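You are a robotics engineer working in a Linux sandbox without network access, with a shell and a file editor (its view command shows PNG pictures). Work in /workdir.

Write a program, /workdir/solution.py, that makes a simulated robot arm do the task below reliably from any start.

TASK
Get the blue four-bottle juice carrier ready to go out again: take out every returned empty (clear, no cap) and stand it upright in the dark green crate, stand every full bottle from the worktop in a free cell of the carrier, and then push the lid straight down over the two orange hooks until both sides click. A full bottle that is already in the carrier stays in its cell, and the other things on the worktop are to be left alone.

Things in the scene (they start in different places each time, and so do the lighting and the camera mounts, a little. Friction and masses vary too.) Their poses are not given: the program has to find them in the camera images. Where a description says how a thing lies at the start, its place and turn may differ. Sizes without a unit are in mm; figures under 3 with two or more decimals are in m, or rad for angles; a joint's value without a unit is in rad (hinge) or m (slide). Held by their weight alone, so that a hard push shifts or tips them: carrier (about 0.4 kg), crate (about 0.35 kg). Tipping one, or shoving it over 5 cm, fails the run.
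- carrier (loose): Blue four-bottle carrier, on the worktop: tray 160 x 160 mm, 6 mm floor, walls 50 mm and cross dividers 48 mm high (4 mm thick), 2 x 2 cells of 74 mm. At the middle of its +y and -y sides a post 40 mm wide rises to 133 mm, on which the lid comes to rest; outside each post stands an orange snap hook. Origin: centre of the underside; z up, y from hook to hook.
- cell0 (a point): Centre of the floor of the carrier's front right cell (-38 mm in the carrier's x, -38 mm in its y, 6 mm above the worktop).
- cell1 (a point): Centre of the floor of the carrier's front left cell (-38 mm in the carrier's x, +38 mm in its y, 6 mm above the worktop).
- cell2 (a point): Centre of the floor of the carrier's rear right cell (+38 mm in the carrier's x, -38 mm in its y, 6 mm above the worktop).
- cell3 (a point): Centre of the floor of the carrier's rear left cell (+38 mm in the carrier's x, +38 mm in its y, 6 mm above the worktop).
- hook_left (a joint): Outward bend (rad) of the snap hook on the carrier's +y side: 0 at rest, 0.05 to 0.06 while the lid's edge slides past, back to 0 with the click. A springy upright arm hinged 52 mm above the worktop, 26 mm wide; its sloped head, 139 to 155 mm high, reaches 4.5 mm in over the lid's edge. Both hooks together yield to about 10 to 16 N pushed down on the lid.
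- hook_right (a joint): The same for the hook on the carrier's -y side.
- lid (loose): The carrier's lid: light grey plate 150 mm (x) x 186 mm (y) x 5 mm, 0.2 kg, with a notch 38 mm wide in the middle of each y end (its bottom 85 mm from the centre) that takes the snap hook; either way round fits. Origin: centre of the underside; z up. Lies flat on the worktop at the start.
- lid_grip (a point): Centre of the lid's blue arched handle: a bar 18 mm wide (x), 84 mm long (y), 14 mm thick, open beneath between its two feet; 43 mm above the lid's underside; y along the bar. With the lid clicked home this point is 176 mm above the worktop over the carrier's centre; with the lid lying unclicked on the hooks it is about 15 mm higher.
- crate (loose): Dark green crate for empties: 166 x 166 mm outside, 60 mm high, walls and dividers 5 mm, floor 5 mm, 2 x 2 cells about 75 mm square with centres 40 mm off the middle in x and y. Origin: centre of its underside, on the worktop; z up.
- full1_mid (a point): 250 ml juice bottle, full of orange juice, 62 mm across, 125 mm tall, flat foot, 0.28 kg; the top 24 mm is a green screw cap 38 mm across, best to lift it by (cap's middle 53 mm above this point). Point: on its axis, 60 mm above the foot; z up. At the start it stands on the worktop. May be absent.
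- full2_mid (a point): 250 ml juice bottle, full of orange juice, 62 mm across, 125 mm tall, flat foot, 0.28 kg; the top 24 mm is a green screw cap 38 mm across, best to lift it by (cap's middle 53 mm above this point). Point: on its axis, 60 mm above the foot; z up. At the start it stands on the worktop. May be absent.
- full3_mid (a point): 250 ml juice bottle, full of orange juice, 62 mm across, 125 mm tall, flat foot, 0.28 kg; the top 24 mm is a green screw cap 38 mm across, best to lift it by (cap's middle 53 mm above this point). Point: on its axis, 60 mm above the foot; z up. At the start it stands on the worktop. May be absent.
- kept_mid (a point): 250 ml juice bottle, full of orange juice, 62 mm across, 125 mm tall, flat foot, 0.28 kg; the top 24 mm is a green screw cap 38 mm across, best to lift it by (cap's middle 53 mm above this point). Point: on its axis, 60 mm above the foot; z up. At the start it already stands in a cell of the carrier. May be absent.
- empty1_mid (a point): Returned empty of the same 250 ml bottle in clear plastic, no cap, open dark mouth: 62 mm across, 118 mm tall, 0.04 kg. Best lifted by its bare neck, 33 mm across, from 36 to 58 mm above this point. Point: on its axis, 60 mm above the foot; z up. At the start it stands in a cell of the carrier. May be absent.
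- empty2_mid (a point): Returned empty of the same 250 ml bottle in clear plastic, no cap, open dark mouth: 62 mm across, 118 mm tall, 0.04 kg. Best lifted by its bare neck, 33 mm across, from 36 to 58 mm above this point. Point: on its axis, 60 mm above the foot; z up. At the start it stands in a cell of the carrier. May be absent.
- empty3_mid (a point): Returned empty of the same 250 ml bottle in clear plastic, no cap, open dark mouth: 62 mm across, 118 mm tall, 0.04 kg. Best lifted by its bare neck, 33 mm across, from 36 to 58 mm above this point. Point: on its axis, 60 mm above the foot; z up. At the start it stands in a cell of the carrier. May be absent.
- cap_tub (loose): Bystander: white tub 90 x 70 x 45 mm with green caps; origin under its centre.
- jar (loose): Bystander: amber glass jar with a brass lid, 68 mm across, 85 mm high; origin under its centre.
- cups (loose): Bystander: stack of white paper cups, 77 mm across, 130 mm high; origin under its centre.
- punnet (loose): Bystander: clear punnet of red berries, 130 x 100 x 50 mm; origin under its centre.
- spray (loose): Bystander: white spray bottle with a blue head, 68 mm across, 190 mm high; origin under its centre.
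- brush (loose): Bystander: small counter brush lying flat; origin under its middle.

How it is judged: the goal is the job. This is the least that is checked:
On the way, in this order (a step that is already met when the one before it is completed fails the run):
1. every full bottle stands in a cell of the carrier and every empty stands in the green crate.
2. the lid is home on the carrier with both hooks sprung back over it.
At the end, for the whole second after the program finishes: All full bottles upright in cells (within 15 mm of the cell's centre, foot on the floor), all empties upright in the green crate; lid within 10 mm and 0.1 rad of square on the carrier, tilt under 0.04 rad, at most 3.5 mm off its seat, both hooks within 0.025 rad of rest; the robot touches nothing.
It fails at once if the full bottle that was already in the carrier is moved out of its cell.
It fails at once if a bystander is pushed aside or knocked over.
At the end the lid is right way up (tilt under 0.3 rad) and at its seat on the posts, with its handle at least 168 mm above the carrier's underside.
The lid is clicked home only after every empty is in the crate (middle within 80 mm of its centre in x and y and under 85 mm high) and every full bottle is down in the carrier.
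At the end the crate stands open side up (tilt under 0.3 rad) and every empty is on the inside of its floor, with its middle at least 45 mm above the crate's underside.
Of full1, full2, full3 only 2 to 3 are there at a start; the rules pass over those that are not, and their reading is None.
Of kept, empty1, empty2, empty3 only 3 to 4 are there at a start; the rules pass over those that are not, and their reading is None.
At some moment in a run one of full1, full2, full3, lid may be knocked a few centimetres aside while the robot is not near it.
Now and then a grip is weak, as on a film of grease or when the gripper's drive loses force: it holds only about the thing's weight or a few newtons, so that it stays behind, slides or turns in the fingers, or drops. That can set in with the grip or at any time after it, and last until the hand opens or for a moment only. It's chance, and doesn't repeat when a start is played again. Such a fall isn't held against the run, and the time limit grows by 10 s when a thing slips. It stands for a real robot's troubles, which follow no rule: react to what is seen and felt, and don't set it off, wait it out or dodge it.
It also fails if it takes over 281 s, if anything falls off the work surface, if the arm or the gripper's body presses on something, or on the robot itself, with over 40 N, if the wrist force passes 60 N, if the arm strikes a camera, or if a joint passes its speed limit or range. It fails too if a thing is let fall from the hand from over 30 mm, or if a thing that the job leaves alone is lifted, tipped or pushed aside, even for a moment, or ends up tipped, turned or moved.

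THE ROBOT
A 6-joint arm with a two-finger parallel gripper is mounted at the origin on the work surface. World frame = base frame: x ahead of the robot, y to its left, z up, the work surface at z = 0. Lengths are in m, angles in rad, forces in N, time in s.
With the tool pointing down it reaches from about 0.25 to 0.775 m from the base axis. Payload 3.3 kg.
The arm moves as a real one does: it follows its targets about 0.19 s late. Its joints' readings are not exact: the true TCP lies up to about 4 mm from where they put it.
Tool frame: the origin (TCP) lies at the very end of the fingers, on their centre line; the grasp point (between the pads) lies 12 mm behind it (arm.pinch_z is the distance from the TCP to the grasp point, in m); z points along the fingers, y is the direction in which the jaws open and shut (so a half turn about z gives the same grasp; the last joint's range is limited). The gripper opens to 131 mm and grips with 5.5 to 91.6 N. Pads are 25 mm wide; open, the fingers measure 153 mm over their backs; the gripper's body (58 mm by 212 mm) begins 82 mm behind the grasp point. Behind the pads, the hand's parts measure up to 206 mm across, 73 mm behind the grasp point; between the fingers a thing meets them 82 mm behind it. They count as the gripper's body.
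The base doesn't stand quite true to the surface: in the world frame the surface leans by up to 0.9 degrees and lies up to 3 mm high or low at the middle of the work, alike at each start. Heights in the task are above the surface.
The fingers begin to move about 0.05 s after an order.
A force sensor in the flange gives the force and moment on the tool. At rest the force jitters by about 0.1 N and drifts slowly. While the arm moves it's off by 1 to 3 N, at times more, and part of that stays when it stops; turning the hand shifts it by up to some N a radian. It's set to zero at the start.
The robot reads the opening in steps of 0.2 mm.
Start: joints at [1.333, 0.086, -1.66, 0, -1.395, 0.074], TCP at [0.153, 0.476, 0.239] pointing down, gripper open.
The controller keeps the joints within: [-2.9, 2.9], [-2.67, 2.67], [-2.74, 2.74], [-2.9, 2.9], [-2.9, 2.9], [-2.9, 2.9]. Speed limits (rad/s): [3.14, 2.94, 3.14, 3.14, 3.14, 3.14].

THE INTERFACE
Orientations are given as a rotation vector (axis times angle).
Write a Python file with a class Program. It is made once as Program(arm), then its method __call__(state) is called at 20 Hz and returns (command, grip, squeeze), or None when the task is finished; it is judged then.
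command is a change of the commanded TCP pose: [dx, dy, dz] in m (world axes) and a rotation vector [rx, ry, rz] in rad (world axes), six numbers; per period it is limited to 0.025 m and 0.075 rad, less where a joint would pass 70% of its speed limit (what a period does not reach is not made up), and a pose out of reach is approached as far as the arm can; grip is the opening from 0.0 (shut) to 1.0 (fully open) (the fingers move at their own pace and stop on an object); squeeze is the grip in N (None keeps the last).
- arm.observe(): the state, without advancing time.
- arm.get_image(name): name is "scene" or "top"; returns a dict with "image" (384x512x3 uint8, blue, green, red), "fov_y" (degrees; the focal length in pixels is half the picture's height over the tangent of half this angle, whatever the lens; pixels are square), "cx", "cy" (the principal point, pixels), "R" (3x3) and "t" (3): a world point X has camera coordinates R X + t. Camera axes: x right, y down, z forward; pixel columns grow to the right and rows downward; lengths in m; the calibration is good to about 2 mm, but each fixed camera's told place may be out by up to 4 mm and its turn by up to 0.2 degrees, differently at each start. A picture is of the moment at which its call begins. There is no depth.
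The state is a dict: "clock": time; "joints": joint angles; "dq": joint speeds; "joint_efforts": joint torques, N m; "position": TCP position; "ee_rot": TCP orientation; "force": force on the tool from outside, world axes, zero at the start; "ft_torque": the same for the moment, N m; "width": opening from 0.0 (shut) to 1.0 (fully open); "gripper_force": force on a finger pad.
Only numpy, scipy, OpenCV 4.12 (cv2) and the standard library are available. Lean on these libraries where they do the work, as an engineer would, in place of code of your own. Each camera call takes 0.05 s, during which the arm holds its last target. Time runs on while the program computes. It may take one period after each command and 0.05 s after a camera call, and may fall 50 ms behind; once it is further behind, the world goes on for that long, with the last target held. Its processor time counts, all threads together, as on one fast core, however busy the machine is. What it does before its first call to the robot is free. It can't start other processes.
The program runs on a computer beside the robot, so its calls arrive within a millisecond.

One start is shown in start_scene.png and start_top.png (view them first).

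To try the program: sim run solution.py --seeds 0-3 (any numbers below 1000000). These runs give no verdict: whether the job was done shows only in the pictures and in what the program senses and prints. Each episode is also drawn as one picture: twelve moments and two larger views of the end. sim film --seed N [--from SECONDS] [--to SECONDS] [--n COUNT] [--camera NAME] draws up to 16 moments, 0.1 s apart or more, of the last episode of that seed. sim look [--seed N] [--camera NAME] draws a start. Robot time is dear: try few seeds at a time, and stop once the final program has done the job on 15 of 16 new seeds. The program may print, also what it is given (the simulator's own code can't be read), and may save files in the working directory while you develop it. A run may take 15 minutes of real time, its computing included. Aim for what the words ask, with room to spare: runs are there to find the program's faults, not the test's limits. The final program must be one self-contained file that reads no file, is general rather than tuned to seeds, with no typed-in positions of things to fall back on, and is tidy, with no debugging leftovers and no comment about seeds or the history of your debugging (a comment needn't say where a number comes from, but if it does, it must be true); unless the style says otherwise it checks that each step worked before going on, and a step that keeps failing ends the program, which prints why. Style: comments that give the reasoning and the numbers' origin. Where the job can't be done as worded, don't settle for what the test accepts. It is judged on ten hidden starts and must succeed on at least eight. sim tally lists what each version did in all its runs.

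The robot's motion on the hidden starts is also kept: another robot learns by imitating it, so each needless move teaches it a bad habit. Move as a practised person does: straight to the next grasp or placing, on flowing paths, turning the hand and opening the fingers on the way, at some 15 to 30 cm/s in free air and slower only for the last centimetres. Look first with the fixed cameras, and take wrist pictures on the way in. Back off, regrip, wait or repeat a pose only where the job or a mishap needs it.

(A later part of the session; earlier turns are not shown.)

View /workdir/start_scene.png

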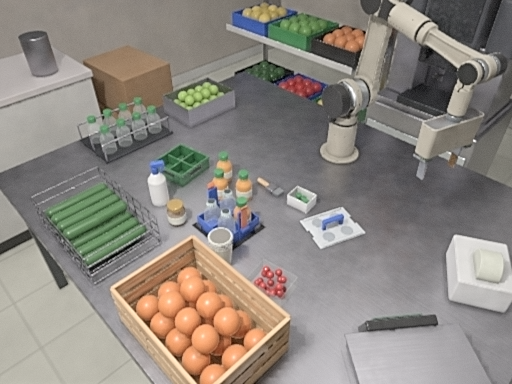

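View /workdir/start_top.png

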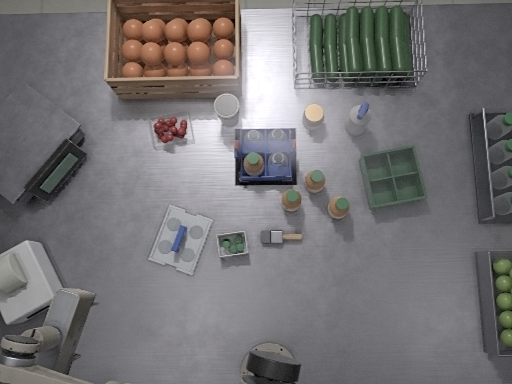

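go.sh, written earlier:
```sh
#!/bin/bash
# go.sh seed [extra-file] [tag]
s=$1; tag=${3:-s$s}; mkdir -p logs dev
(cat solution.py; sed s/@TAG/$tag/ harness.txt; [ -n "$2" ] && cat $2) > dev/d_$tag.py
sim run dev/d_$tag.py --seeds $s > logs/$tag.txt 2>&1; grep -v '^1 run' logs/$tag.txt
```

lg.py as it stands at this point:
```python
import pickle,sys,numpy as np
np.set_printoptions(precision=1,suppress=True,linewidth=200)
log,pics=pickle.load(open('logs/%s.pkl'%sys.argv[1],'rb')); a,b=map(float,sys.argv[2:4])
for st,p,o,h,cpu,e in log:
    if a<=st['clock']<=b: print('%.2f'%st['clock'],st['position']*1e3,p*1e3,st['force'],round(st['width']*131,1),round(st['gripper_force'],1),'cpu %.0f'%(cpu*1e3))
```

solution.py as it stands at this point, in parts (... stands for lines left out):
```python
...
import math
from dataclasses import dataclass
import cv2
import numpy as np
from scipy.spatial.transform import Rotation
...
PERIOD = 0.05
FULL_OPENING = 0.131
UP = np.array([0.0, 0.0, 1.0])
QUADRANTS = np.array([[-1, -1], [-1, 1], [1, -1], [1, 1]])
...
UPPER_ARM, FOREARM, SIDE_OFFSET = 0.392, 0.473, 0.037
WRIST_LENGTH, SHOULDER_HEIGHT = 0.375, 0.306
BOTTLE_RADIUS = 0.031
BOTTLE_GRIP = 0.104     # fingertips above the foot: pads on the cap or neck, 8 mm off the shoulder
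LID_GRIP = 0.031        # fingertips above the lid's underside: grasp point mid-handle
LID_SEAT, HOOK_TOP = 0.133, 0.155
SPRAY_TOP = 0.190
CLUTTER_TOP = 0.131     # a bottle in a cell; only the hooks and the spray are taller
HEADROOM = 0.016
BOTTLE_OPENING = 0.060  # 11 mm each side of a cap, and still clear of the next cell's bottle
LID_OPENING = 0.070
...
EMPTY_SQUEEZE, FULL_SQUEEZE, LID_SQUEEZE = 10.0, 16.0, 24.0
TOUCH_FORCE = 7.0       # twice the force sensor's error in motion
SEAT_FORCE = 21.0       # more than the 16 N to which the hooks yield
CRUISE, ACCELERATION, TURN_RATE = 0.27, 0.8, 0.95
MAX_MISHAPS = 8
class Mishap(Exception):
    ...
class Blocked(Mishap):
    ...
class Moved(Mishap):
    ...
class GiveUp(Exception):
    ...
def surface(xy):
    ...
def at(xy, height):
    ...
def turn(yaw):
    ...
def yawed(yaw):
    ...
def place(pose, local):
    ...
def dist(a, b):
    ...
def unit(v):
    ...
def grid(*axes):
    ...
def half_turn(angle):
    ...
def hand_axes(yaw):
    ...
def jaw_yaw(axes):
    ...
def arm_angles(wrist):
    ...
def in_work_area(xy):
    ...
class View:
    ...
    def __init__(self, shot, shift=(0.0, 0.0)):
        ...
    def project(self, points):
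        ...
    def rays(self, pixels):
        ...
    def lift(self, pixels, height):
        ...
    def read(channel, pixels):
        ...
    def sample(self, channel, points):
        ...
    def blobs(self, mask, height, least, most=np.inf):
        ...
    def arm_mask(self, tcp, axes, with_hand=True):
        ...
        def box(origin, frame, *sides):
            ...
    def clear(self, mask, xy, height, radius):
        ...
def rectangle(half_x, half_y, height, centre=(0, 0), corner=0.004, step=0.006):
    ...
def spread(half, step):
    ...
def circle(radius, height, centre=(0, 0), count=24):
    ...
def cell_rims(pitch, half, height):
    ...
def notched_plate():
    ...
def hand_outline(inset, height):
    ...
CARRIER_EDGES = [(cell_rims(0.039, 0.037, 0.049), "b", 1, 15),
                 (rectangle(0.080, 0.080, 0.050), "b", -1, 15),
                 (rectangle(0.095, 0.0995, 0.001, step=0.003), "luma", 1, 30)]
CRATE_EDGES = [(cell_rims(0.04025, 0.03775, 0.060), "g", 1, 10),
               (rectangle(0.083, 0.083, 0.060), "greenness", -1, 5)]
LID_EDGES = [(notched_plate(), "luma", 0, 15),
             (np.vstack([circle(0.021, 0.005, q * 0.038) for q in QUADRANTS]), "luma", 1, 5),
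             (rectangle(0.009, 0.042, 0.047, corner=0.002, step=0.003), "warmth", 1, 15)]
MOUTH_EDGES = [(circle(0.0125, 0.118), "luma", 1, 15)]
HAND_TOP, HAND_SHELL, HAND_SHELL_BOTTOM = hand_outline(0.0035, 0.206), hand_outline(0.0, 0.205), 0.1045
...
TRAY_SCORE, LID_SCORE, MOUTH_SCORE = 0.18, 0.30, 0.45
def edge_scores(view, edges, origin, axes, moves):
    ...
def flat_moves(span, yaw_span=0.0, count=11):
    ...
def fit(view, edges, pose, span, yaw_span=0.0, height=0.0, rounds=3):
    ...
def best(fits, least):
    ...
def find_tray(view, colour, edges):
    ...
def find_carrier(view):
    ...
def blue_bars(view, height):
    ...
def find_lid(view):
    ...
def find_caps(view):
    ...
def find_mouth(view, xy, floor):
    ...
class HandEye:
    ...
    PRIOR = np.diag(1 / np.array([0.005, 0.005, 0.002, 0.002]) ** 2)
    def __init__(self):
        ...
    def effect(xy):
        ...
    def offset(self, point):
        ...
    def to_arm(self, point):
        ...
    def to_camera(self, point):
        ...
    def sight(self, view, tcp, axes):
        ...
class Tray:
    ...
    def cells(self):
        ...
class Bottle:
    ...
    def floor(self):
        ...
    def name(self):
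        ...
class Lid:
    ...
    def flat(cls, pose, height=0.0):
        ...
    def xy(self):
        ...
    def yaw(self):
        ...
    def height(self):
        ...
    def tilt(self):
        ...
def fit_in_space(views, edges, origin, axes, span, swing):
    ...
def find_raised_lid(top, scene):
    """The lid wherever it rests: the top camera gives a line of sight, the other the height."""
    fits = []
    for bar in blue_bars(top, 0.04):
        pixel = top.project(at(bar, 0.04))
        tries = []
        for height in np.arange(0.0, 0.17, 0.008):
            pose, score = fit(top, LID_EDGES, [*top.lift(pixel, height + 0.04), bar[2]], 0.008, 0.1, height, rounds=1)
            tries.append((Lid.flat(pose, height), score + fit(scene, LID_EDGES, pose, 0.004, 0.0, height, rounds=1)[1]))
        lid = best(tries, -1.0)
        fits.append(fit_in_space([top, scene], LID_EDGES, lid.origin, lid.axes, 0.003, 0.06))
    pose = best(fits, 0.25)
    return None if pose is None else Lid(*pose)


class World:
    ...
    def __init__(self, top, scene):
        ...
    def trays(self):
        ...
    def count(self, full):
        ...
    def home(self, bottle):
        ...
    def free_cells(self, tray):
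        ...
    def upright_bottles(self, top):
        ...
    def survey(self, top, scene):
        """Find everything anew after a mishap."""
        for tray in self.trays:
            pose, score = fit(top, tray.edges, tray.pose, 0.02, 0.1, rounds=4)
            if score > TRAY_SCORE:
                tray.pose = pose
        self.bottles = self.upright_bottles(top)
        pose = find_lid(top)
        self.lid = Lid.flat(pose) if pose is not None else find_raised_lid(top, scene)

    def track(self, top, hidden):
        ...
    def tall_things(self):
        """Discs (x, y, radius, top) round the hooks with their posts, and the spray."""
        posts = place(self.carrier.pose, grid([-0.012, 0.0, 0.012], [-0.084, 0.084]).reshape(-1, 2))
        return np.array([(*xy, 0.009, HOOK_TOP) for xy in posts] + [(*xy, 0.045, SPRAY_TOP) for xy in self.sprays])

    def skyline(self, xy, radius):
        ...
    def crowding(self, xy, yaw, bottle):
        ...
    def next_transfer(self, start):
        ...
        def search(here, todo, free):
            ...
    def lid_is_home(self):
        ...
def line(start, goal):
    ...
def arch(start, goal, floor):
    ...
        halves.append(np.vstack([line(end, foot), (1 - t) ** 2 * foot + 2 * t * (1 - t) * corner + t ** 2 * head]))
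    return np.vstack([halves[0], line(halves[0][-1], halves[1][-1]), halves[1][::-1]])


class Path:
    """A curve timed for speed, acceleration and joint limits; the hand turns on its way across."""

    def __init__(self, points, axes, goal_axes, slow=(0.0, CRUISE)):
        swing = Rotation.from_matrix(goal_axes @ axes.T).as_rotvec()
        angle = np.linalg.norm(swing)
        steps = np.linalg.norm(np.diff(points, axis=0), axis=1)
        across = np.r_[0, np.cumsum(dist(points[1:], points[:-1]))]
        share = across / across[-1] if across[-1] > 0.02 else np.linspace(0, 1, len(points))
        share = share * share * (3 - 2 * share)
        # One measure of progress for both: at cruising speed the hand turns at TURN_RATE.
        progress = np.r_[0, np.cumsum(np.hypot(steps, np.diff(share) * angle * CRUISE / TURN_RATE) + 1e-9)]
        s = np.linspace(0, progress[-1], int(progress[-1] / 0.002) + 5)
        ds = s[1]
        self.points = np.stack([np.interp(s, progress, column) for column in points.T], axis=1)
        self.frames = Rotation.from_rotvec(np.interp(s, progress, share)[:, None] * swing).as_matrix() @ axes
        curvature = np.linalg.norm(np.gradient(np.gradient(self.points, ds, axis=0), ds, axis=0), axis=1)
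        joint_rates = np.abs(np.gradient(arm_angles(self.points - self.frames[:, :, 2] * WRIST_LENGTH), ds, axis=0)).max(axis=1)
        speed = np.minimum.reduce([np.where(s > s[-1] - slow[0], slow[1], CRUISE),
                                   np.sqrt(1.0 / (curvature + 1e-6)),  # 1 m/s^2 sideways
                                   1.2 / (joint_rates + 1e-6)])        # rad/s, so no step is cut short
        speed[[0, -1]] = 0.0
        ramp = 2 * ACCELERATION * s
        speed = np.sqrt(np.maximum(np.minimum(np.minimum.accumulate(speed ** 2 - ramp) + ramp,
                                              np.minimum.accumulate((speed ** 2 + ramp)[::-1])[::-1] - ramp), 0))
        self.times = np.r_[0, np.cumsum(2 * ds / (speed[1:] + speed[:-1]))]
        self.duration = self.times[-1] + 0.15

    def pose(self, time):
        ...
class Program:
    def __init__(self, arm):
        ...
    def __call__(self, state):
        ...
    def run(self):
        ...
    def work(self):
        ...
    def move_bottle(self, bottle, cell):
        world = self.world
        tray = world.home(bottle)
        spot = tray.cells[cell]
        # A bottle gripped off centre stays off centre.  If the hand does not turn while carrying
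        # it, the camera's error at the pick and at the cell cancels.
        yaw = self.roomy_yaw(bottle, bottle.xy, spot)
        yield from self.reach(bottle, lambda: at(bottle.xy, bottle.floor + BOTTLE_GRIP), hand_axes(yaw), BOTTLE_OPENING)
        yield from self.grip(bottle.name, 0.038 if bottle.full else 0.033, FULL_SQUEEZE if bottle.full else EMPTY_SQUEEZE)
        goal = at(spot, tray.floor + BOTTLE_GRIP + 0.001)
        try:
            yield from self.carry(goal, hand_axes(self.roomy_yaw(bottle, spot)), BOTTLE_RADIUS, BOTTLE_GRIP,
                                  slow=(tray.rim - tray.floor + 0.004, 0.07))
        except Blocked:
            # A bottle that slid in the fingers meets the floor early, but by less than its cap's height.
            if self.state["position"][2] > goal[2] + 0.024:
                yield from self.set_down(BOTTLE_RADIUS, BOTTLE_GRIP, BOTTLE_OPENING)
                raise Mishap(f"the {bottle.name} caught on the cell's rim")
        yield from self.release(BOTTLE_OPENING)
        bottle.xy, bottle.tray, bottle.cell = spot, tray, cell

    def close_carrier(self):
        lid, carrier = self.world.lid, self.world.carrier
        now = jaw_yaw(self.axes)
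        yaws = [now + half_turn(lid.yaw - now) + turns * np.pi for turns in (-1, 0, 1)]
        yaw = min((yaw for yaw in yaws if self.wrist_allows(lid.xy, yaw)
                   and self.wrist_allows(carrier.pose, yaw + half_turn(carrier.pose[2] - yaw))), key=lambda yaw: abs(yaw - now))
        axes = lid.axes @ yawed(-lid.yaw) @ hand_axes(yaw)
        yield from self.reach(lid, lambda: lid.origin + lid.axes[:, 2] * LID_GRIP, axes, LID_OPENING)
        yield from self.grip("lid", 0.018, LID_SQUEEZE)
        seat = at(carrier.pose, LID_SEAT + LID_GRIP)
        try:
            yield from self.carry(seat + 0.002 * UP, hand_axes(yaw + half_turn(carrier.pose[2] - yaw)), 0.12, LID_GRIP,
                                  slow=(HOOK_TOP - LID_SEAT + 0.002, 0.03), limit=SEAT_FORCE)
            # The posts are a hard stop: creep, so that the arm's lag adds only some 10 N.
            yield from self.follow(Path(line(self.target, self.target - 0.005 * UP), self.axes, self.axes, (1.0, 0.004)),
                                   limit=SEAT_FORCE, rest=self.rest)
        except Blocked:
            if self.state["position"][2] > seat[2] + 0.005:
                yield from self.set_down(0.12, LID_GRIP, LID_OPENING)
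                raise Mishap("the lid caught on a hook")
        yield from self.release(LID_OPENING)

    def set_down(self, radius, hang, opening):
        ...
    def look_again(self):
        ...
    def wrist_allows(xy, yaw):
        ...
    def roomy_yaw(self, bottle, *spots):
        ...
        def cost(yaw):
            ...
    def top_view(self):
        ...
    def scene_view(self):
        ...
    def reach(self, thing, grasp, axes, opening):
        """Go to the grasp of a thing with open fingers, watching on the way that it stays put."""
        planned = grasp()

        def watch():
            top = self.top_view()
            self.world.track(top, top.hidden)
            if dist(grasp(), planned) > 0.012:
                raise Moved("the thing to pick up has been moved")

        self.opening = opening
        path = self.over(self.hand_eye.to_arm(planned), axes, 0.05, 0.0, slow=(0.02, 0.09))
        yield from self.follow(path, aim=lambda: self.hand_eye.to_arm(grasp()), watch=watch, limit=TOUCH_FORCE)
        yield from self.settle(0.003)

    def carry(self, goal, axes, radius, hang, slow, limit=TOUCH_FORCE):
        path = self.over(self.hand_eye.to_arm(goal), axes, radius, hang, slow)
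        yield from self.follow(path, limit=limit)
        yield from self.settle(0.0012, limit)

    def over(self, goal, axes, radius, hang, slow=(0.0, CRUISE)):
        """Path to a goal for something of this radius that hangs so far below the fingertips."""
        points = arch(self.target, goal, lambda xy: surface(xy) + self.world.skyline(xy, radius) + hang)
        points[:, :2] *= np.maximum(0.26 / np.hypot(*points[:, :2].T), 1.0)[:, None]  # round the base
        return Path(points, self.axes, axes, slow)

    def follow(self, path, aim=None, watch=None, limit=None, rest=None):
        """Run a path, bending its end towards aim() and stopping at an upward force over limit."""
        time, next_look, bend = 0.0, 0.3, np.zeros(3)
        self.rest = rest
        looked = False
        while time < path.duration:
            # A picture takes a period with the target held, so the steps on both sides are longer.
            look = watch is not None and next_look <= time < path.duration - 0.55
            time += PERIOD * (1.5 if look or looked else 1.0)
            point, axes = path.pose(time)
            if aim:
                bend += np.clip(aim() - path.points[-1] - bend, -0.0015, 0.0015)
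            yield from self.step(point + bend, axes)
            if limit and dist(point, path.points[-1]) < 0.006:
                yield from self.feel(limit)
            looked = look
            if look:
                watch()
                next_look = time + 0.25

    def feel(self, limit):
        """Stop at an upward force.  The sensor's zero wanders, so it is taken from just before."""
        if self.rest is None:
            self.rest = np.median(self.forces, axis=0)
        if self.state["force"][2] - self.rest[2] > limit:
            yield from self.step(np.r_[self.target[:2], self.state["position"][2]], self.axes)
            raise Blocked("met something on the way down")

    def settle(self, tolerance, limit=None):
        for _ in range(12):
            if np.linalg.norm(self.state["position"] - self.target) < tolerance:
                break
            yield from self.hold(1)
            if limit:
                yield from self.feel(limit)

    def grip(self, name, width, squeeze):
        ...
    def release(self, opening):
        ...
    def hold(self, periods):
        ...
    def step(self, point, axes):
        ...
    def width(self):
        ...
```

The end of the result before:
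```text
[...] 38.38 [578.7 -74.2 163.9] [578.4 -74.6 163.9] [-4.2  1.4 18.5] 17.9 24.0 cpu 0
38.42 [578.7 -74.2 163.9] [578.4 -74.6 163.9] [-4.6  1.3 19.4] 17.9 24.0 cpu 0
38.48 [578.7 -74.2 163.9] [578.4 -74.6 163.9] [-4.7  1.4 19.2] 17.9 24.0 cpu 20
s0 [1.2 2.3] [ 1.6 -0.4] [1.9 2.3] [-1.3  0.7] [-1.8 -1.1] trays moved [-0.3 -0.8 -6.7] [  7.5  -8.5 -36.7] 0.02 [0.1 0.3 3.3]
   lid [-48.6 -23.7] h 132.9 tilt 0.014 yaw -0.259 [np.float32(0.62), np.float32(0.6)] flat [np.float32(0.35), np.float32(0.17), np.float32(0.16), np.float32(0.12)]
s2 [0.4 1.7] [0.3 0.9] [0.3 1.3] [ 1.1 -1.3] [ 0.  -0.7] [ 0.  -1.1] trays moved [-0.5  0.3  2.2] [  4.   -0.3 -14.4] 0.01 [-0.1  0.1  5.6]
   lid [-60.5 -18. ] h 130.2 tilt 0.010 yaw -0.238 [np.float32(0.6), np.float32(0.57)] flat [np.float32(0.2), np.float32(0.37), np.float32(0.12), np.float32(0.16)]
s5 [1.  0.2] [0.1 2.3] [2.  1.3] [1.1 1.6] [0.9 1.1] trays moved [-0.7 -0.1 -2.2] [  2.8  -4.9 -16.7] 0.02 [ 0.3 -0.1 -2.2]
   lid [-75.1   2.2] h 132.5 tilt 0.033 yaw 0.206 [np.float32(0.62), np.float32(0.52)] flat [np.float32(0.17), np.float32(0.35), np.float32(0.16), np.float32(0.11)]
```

```bash
cd /workdir; python3 - <<'E'
s=open('solution.py').read()
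s=s.replace('''        return np.array([(*xy, 0.009, HOOK_TOP) for xy in posts] + [(*xy, 0.045, SPRAY_TOP) for xy in self.sprays])
''','''        discs = [(*xy, 0.009, HOOK_TOP) for xy in posts] + [(*xy, 0.045, SPRAY_TOP) for xy in self.sprays]
        if self.lid and self.lid.height > 0.02:
            discs.append((*self.lid.xy, 0.09, self.lid.height + 0.05))
        return np.array(discs)
''')
s=s.replace('''        yield from self.release(LID_OPENING)
''','''        yield from self.release(LID_OPENING)
        self.world.lid = Lid.flat(carrier.pose, LID_SEAT)
''')
open('solution.py','w').write(s)
E
cat > x_drop.txt <<'E'
_rng=np.random.default_rng(@R)
def _work(s):
    w=s.world
    for b in list(w.bottles)+[None]:
        if b is not None and b.tray is w.home(b): continue
        try:
            s.drop=None; s.frac=_rng.uniform(0,.95)
            if b is None: yield from s.close_carrier()
            else: yield from s.move_bottle(b,_rng.choice(list(w.free_cells(w.home(b)) or [0])))
        except Mishap as m: print('%.1f'%s.state['clock'],b and b.name,round(s.frac,2),m,s.target.round(2))
        s.held_width=None; s.opening=.06; s.drop=None
        yield from s.follow(s.over(np.array([.27,0,.24]),hand_axes(-1.57),.05,0)); yield from s.hold(10)
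        s.arm.get_image('scene'); s.arm.get_image('top'); s.arm.get_image('scene')
Program.work=_work
_carry=Program.carry
def _c(s,goal,*a,**k):
    s.drop=(goal,dist(goal,s.target)*(1-s.frac)); yield from _carry(s,goal,*a,**k)
Program.carry=_c
def _post(s,st,r):
    if getattr(s,'drop',None) and dist(st['position'],s.drop[0])<s.drop[1]:
        if s.held_width: s.held_width=1.0 if st['width']*.131>s.held_width+.01 else s.held_width
        return r[0],.5,r[2]
    return r
E
for s in 1 6 7 12; do sed s/@R/$s/ x_drop.txt > dev/x$s.txt; ./go.sh $s dev/x$s.txt d$s & done; wait
cat > dv.py <<'E'
import pickle,cv2,numpy as np,sys
rows=[]
for t in sys.argv[1:]:
    log,pics=pickle.load(open('logs/%s.pkl'%t,'rb'))
    rows.append(np.hstack([cv2.resize(pics[-2][2]['image'][90:330,70:450],None,fx=2.4,fy=2.4,interpolation=2),cv2.resize(pics[-1][2]['image'][90:330,110:420],None,fx=2.4,fy=2.4,interpolation=2)]))
for j in range(0,len(rows),2): cv2.imwrite('g%d.png'%(j//2),np.vstack(rows[j:j+2]))
E
python3 dv.py d1 d6 d7 d12
```

View /workdir/g0.png

View /workdir/g1.png

```text
seed 1: ran (20.64 s, 0.09 s of it while the program computed)
  peaks (forces smoothed over 0.04 s; joint_speed as a share of its limit): {'wrist_N': 5.37, 'joint_speed': 0.27}
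  printed:
    6.3 full bottle 0.49 it slipped out of the fingers [ 0.59 -0.02  0.27]
    9.7 full bottle 0.9 a full bottle is not where it should be [ 0.29 -0.03  0.23]
    11.3 full bottle 0.14 a full bottle is not where it should be [ 0.3  -0.02  0.23]
    13.0 empty 0.9 a full bottle is not where it should be [ 0.31 -0.    0.24]
    14.6 empty 0.4 a full bottle is not where it should be [0.3  0.01 0.24]
    16.3 empty 0.79 a full bottle is not where it should be [ 0.31 -0.    0.24]
    17.9 None 0.52 a full bottle is not where it should be [0.29 0.03 0.24]
    done: bottles exchanged and lid seen home
    lid [ -4.5 405.7] h 0.0 tilt 0.000 yaw -1.125 stock {True: 4, False: 3} eye [0.7 7.6 1.2 2.2] 15
seed 1 drawn, picture: /workdir/pics/film_29_1.png
seed 12: ran (21.6 s, 0.1 s of it while the program computed)
  peaks (forces smoothed over 0.04 s; joint_speed as a share of its limit): {'wrist_N': 4.86, 'joint_speed': 0.34}
  printed:
    6.7 full bottle 0.24 it slipped out of the fingers [ 0.59 -0.06  0.3 ]
    10.7 full bottle 0.9 a full bottle is not where it should be [ 0.3  -0.02  0.23]
    12.3 full bottle 0.18 a full bottle is not where it should be [ 0.31 -0.01  0.23]
    13.9 empty 0.17 a full bottle is not where it should be [0.3  0.01 0.24]
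    15.6 empty 0.22 a full bottle is not where it should be [0.3  0.02 0.24]
    17.2 empty 0.64 a full bottle is not where it should be [0.31 0.01 0.24]
    18.9 None 0.85 a full bottle is not where it should be [0.28 0.03 0.24]
    done: bottles exchanged and lid seen home
    lid [-244.4  262.7] h 0.0 tilt 0.000 yaw 1.318 stock {True: 4, False: 3} eye [ 2.9  2.5 -1.8  0.9] 19
seed 12 drawn, picture: /workdir/pics/film_32_12.png
seed 7: ran (20.77 s, 0.07 s of it while the program computed)
  peaks (forces smoothed over 0.04 s; joint_speed as a share of its limit): {'wrist_N': 5.61, 'joint_speed': 0.26}
  printed:
    6.7 full bottle 0.59 it slipped out of the fingers [0.46 0.09 0.28]
    9.8 full bottle 0.85 a full bottle is not where it should be [ 0.29 -0.03  0.23]
    11.5 full bottle 0.74 a full bottle is not where it should be [ 0.3  -0.02  0.23]
    13.1 empty 0.21 a full bottle is not where it should be [0.3  0.01 0.23]
    14.8 empty 0.83 a full bottle is not where it should be [0.3  0.01 0.23]
    16.4 empty 0.01 a full bottle is not where it should be [0.3  0.02 0.23]
    18.1 None 0.76 a full bottle is not where it should be [0.28 0.03 0.24]
    done: bottles exchanged and lid seen home
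    lid [-141.8  328.3] h 0.0 tilt 0.000 yaw -0.009 stock {True: 3, False: 3} eye [ 1.8 -0.3  2.8  1.9] 15
seed 7 drawn, picture: /workdir/pics/film_30_7.png
seed 6: ran (22.36 s, 0.11 s of it while the program computed)
  peaks (forces smoothed over 0.04 s; joint_speed as a share of its limit): {'wrist_N': 5.61, 'joint_speed': 0.29}
  printed:
    4.7 full bottle 0.51 it slipped out of the fingers [ 0.56 -0.1   0.17]
    11.9 full bottle 0.33 it slipped out of the fingers [ 0.59 -0.01  0.28]
    14.7 full bottle 0.35 a full bottle is not where it should be [ 0.3  -0.01  0.23]
    16.4 empty 0.36 a full bottle is not where it should be [0.3  0.   0.23]
    18.0 empty 0.6 a full bottle is not where it should be [0.3  0.01 0.23]
    19.7 None 0.64 a full bottle is not where it should be [ 0.28 -0.03  0.23]
    done: bottles exchanged and lid seen home
    lid [-105.5 -476.7] h 0.0 tilt 0.000 yaw 0.856 stock {True: 4, False: 2} eye [ 0.8 -0.8  2.4  1.9] 19
seed 6 drawn, picture: /workdir/pics/film_31_6.png
```

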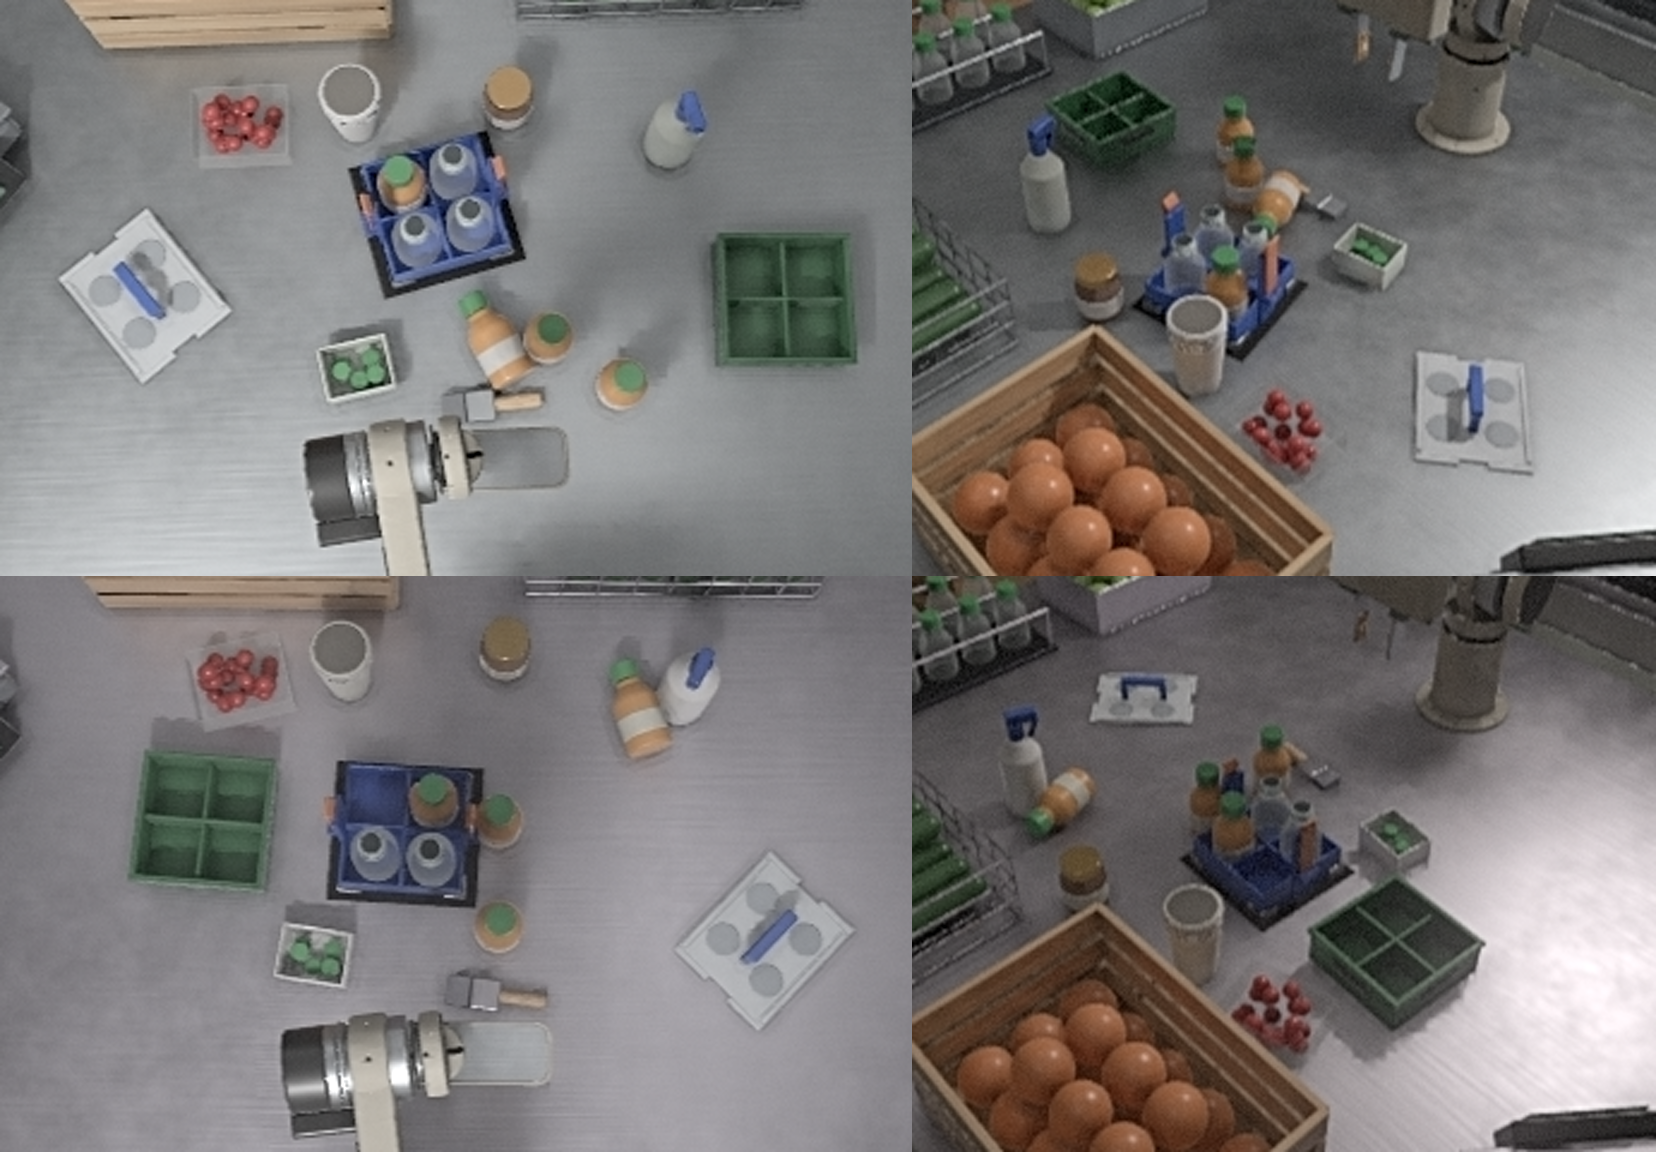

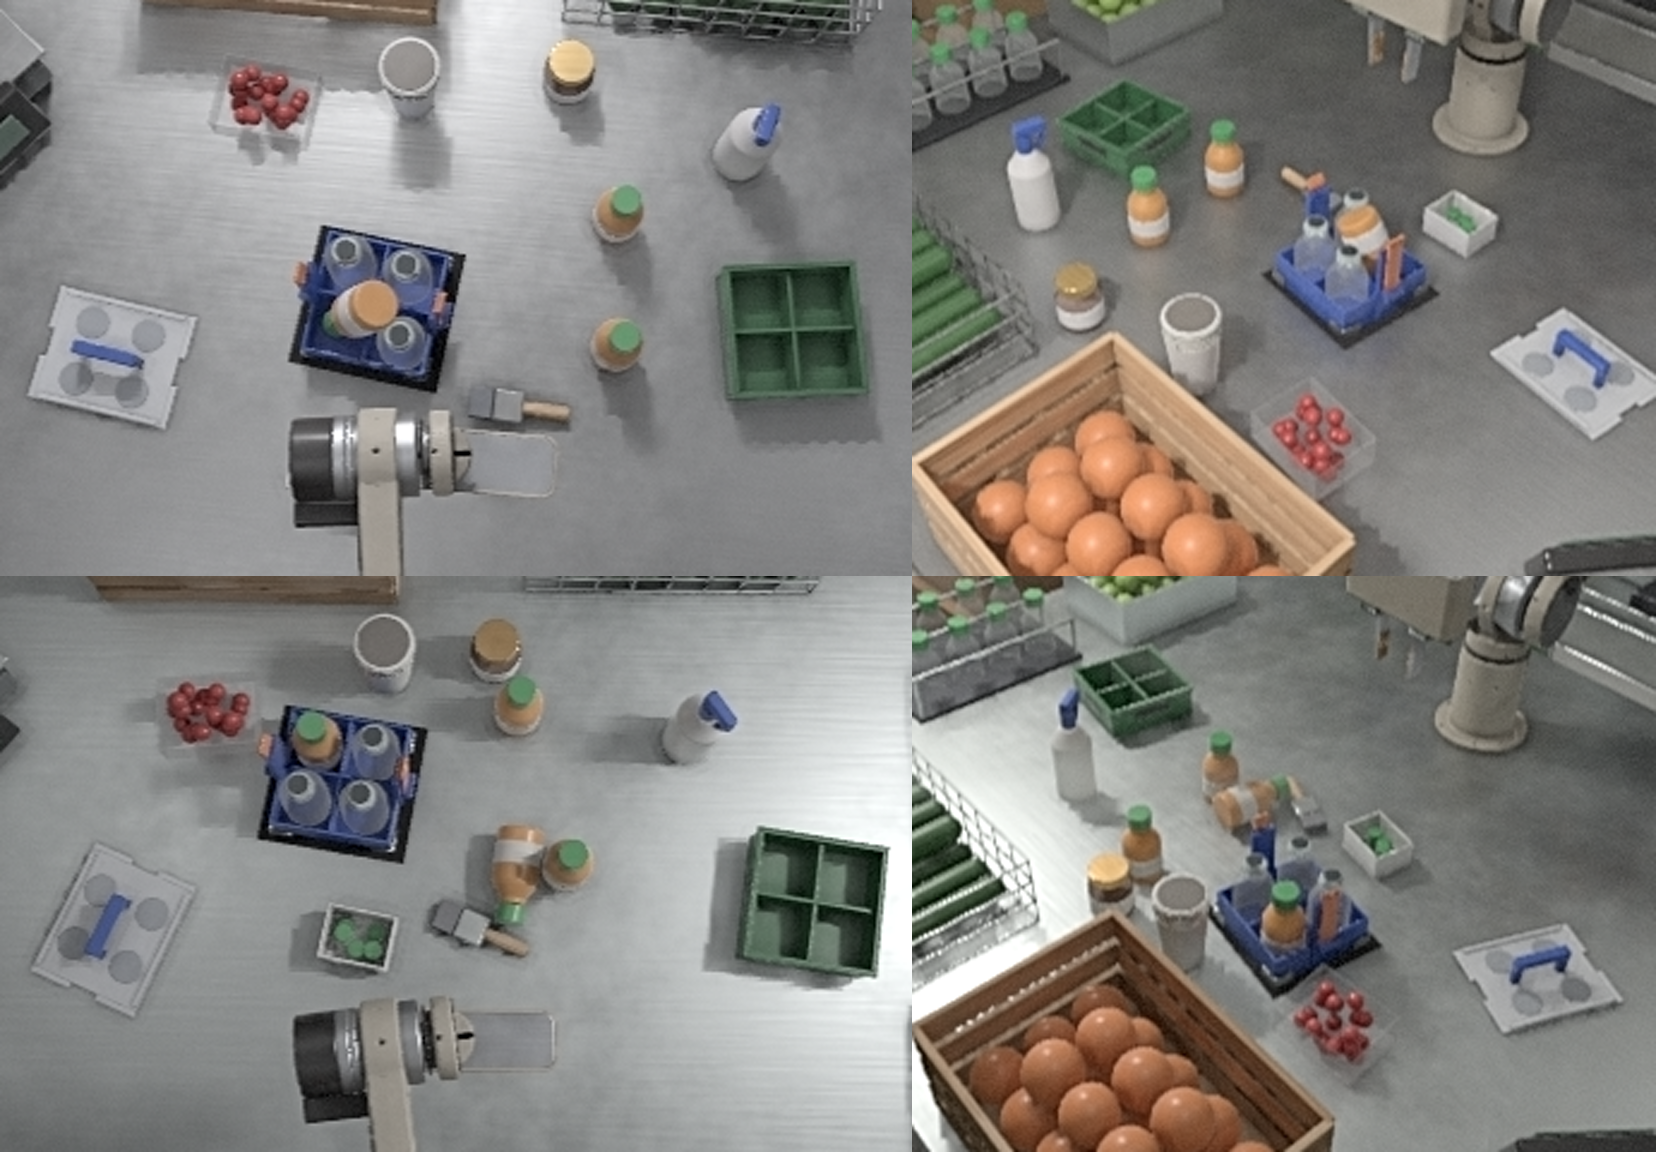

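```bash
cd /workdir; python3 - <<'E'
s=open('solution.py').read()
s=s.replace('''        pose = find_lid(top)
        self.lid = Lid.flat(pose) if pose is not None else find_raised_lid(top, scene)
''','''        self.lid = find_raised_lid(top, scene)
''')
s=s.replace('''    pose = best(fits, 0.25)
    return None if pose is None else Lid(*pose)
''','''    pose = best(fits, LID_SCORE)
    if pose is None:
        return None
    lid = Lid(*pose)
    if lid.height < 0.005 and lid.tilt < 0.06:  # lying flat is known better than it can be measured
        lid = Lid.flat(fit(top, LID_EDGES, [*lid.xy, lid.yaw], 0.004, 0.03)[0])
    return lid
''')
s=s.replace('''            yield from self.carry(seat + 0.002 * UP, hand_axes(yaw + half_turn(carrier.pose[2] - yaw)), 0.12, LID_GRIP,
                                  slow=(HOOK_TOP - LID_SEAT + 0.002, 0.03), limit=SEAT_FORCE)
            # The posts are a hard stop: creep, so that the arm's lag adds only some 10 N.
            yield from self.follow(Path(line(self.target, self.target - 0.005 * UP), self.axes, self.axes, (1.0, 0.004)),
                                   limit=SEAT_FORCE, rest=self.rest)
''','''            # Aim 5 mm below the seat, as the arm gives a little.  The posts are a hard stop, so creep
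            # once past the hooks: the arm's lag then adds only some 10 N.
            yield from self.carry(seat - 0.005 * UP, hand_axes(yaw + half_turn(carrier.pose[2] - yaw)), 0.12, LID_GRIP,
                                  slow=[(HOOK_TOP - LID_SEAT + 0.007, 0.035), (0.005, 0.007)], limit=SEAT_FORCE)
''')
s=s.replace("slow=(tray.rim - tray.floor + 0.004, 0.07))","slow=[(tray.rim - tray.floor + 0.004, 0.07)])").replace("slow=(0.02, 0.09)","slow=[(0.02, 0.09)]").replace("slow=(0.0, CRUISE)","slow=()")
s=s.replace('''        speed = np.minimum.reduce([np.where(s > s[-1] - slow[0], slow[1], CRUISE),
                                   np.sqrt(1.0 / (curvature + 1e-6)),  # 1 m/s^2 sideways
                                   1.2 / (joint_rates + 1e-6)])        # rad/s, so no step is cut short
''','''        speed = np.minimum(np.sqrt(1.0 / (curvature + 1e-6)),  # 1 m/s^2 sideways
                           1.2 / (joint_rates + 1e-6))         # rad/s, so that no step is cut short
        for last, most in [(np.inf, CRUISE), *slow]:
            speed = np.where(s > s[-1] - last, np.minimum(speed, most), speed)
''').replace("int(progress[-1] / 0.002) + 5","int(progress[-1] / 0.001) + 5")
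s=s.replace("limit=None, rest=None):","limit=None):").replace("self.rest = rest","self.rest = None")
open('solution.py','w').write(s)
E
cat > batch.sh <<'E'
#!/bin/bash
printf '%s\n' "$@" | xargs -P 4 -I{} sh -c './go.sh {} > /dev/null'
for s in "$@"; do grep -v -e '^1 run' -e drawn -e printed: logs/s$s.txt | sed 's/peaks (forces.*limit): //'; done
E
chmod +x batch.sh; time ./batch.sh 0 1 3 4 6 7 8 9
```

```text
seed 0: ran (65.2 s, 1.7 s of it while the program computed)
  {'wrist_N': 45.74, 'joint_speed': 0.33}
    24.3 s: it slipped out of the fingers
    29.9 s: met something on the way down
    35.1 s: met something on the way down
    40.5 s: met something on the way down
    45.8 s: met something on the way down
    50.2 s: a full bottle is not where it should be
    55.2 s: met something on the way down
    60.6 s: met something on the way down
    giving up: too many mishaps
    lid [-184.  281.] h 0.0 tilt 0.000 yaw -1.097 stock {True: 3, False: 2} eye [ 6.9  2.5 -1.   3. ] 73
seed 1: ran (53.29 s, 0.29 s of it while the program computed)
  {'wrist_N': 23.4, 'joint_speed': 0.34}
    done: bottles exchanged and lid seen home
    lid [ 1.  -3.2] h 132.9 tilt 0.005 yaw -0.005 stock {True: 4, False: 3} eye [-1.   6.9 -0.4  0.8] 46
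seed 3: ran (39.35 s, 0.1 s of it while the program computed)
  {'wrist_N': 27.86, 'joint_speed': 0.2}
    giving up: set_down
    lid [-76.4 333.4] h 0.0 tilt 0.000 yaw -0.022 stock {True: 4, False: 2} eye [ 2.3 -2.4 -1.2  3.9] 28
seed 4: ran (37.73 s, 0.33 s of it while the program computed)
  {'wrist_N': 22.65, 'joint_speed': 0.35}
    done: bottles exchanged and lid seen home
    lid [ 0.  -1.7] h 132.9 tilt 0.018 yaw -0.000 stock {True: 3, False: 2} eye [-2.4 -1.2 -2.9  1.4] 29
seed 6: ran (58.69 s, 1.79 s of it while the program computed)
  {'wrist_N': 50.09, 'joint_speed': 0.27}
    20.5 s: the thing to pick up has been moved
    22.4 s: missed the full bottle
    28.2 s: met something on the way down
    33.4 s: met something on the way down
    38.5 s: met something on the way down
    43.8 s: met something on the way down
    49.0 s: met something on the way down
    54.1 s: met something on the way down
    giving up: too many mishaps
    lid [-106.  -480.4] h 5.7 tilt 0.026 yaw 0.854 stock {True: 4, False: 2} eye [ 1.7  0.3  2.1 -1.1] 65
seed 7: ran (75.53 s, 1.28 s of it while the program computed)
  {'wrist_N': 59.65, 'joint_speed': 0.26}
    33.4 s: a full bottle is not where it should be
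    39.3 s: met something on the way down
    44.6 s: met something on the way down
    49.9 s: met something on the way down
    55.2 s: met something on the way down
    60.5 s: met something on the way down
    65.7 s: met something on the way down
    71.1 s: met something on the way down
    giving up: too many mishaps
    lid [-136.8  331.9] h 0.0 tilt 0.000 yaw 0.002 stock {True: 3, False: 3} eye [2.6 1.1 4.8 1.9] 66
seed 8: ran (51.15 s, 0.65 s of it while the program computed)
  {'wrist_N': 24.15, 'joint_speed': 0.36}
    5.0 s: it slipped out of the fingers
    11.4 s: it slipped out of the fingers
    done: bottles exchanged and lid seen home
    lid [ 0.5 -0.4] h 131.7 tilt 0.002 yaw -0.003 stock {True: 3, False: 2} eye [ 2.2 -1.8 -2.6  2.4] 52
seed 9: ran (15.96 s, 0.06 s of it while the program computed)
  {'wrist_N': 10.2, 'joint_speed': 0.36}
    giving up: set_down
    lid [-201.2 -388.6] h 0.0 tilt 0.000 yaw 0.821 stock {True: 4, False: 3} eye [ 6.6  1.4 -2.1  3. ] 18

real	3m29.846s
user	0m0.466s
sys	0m0.158s
```

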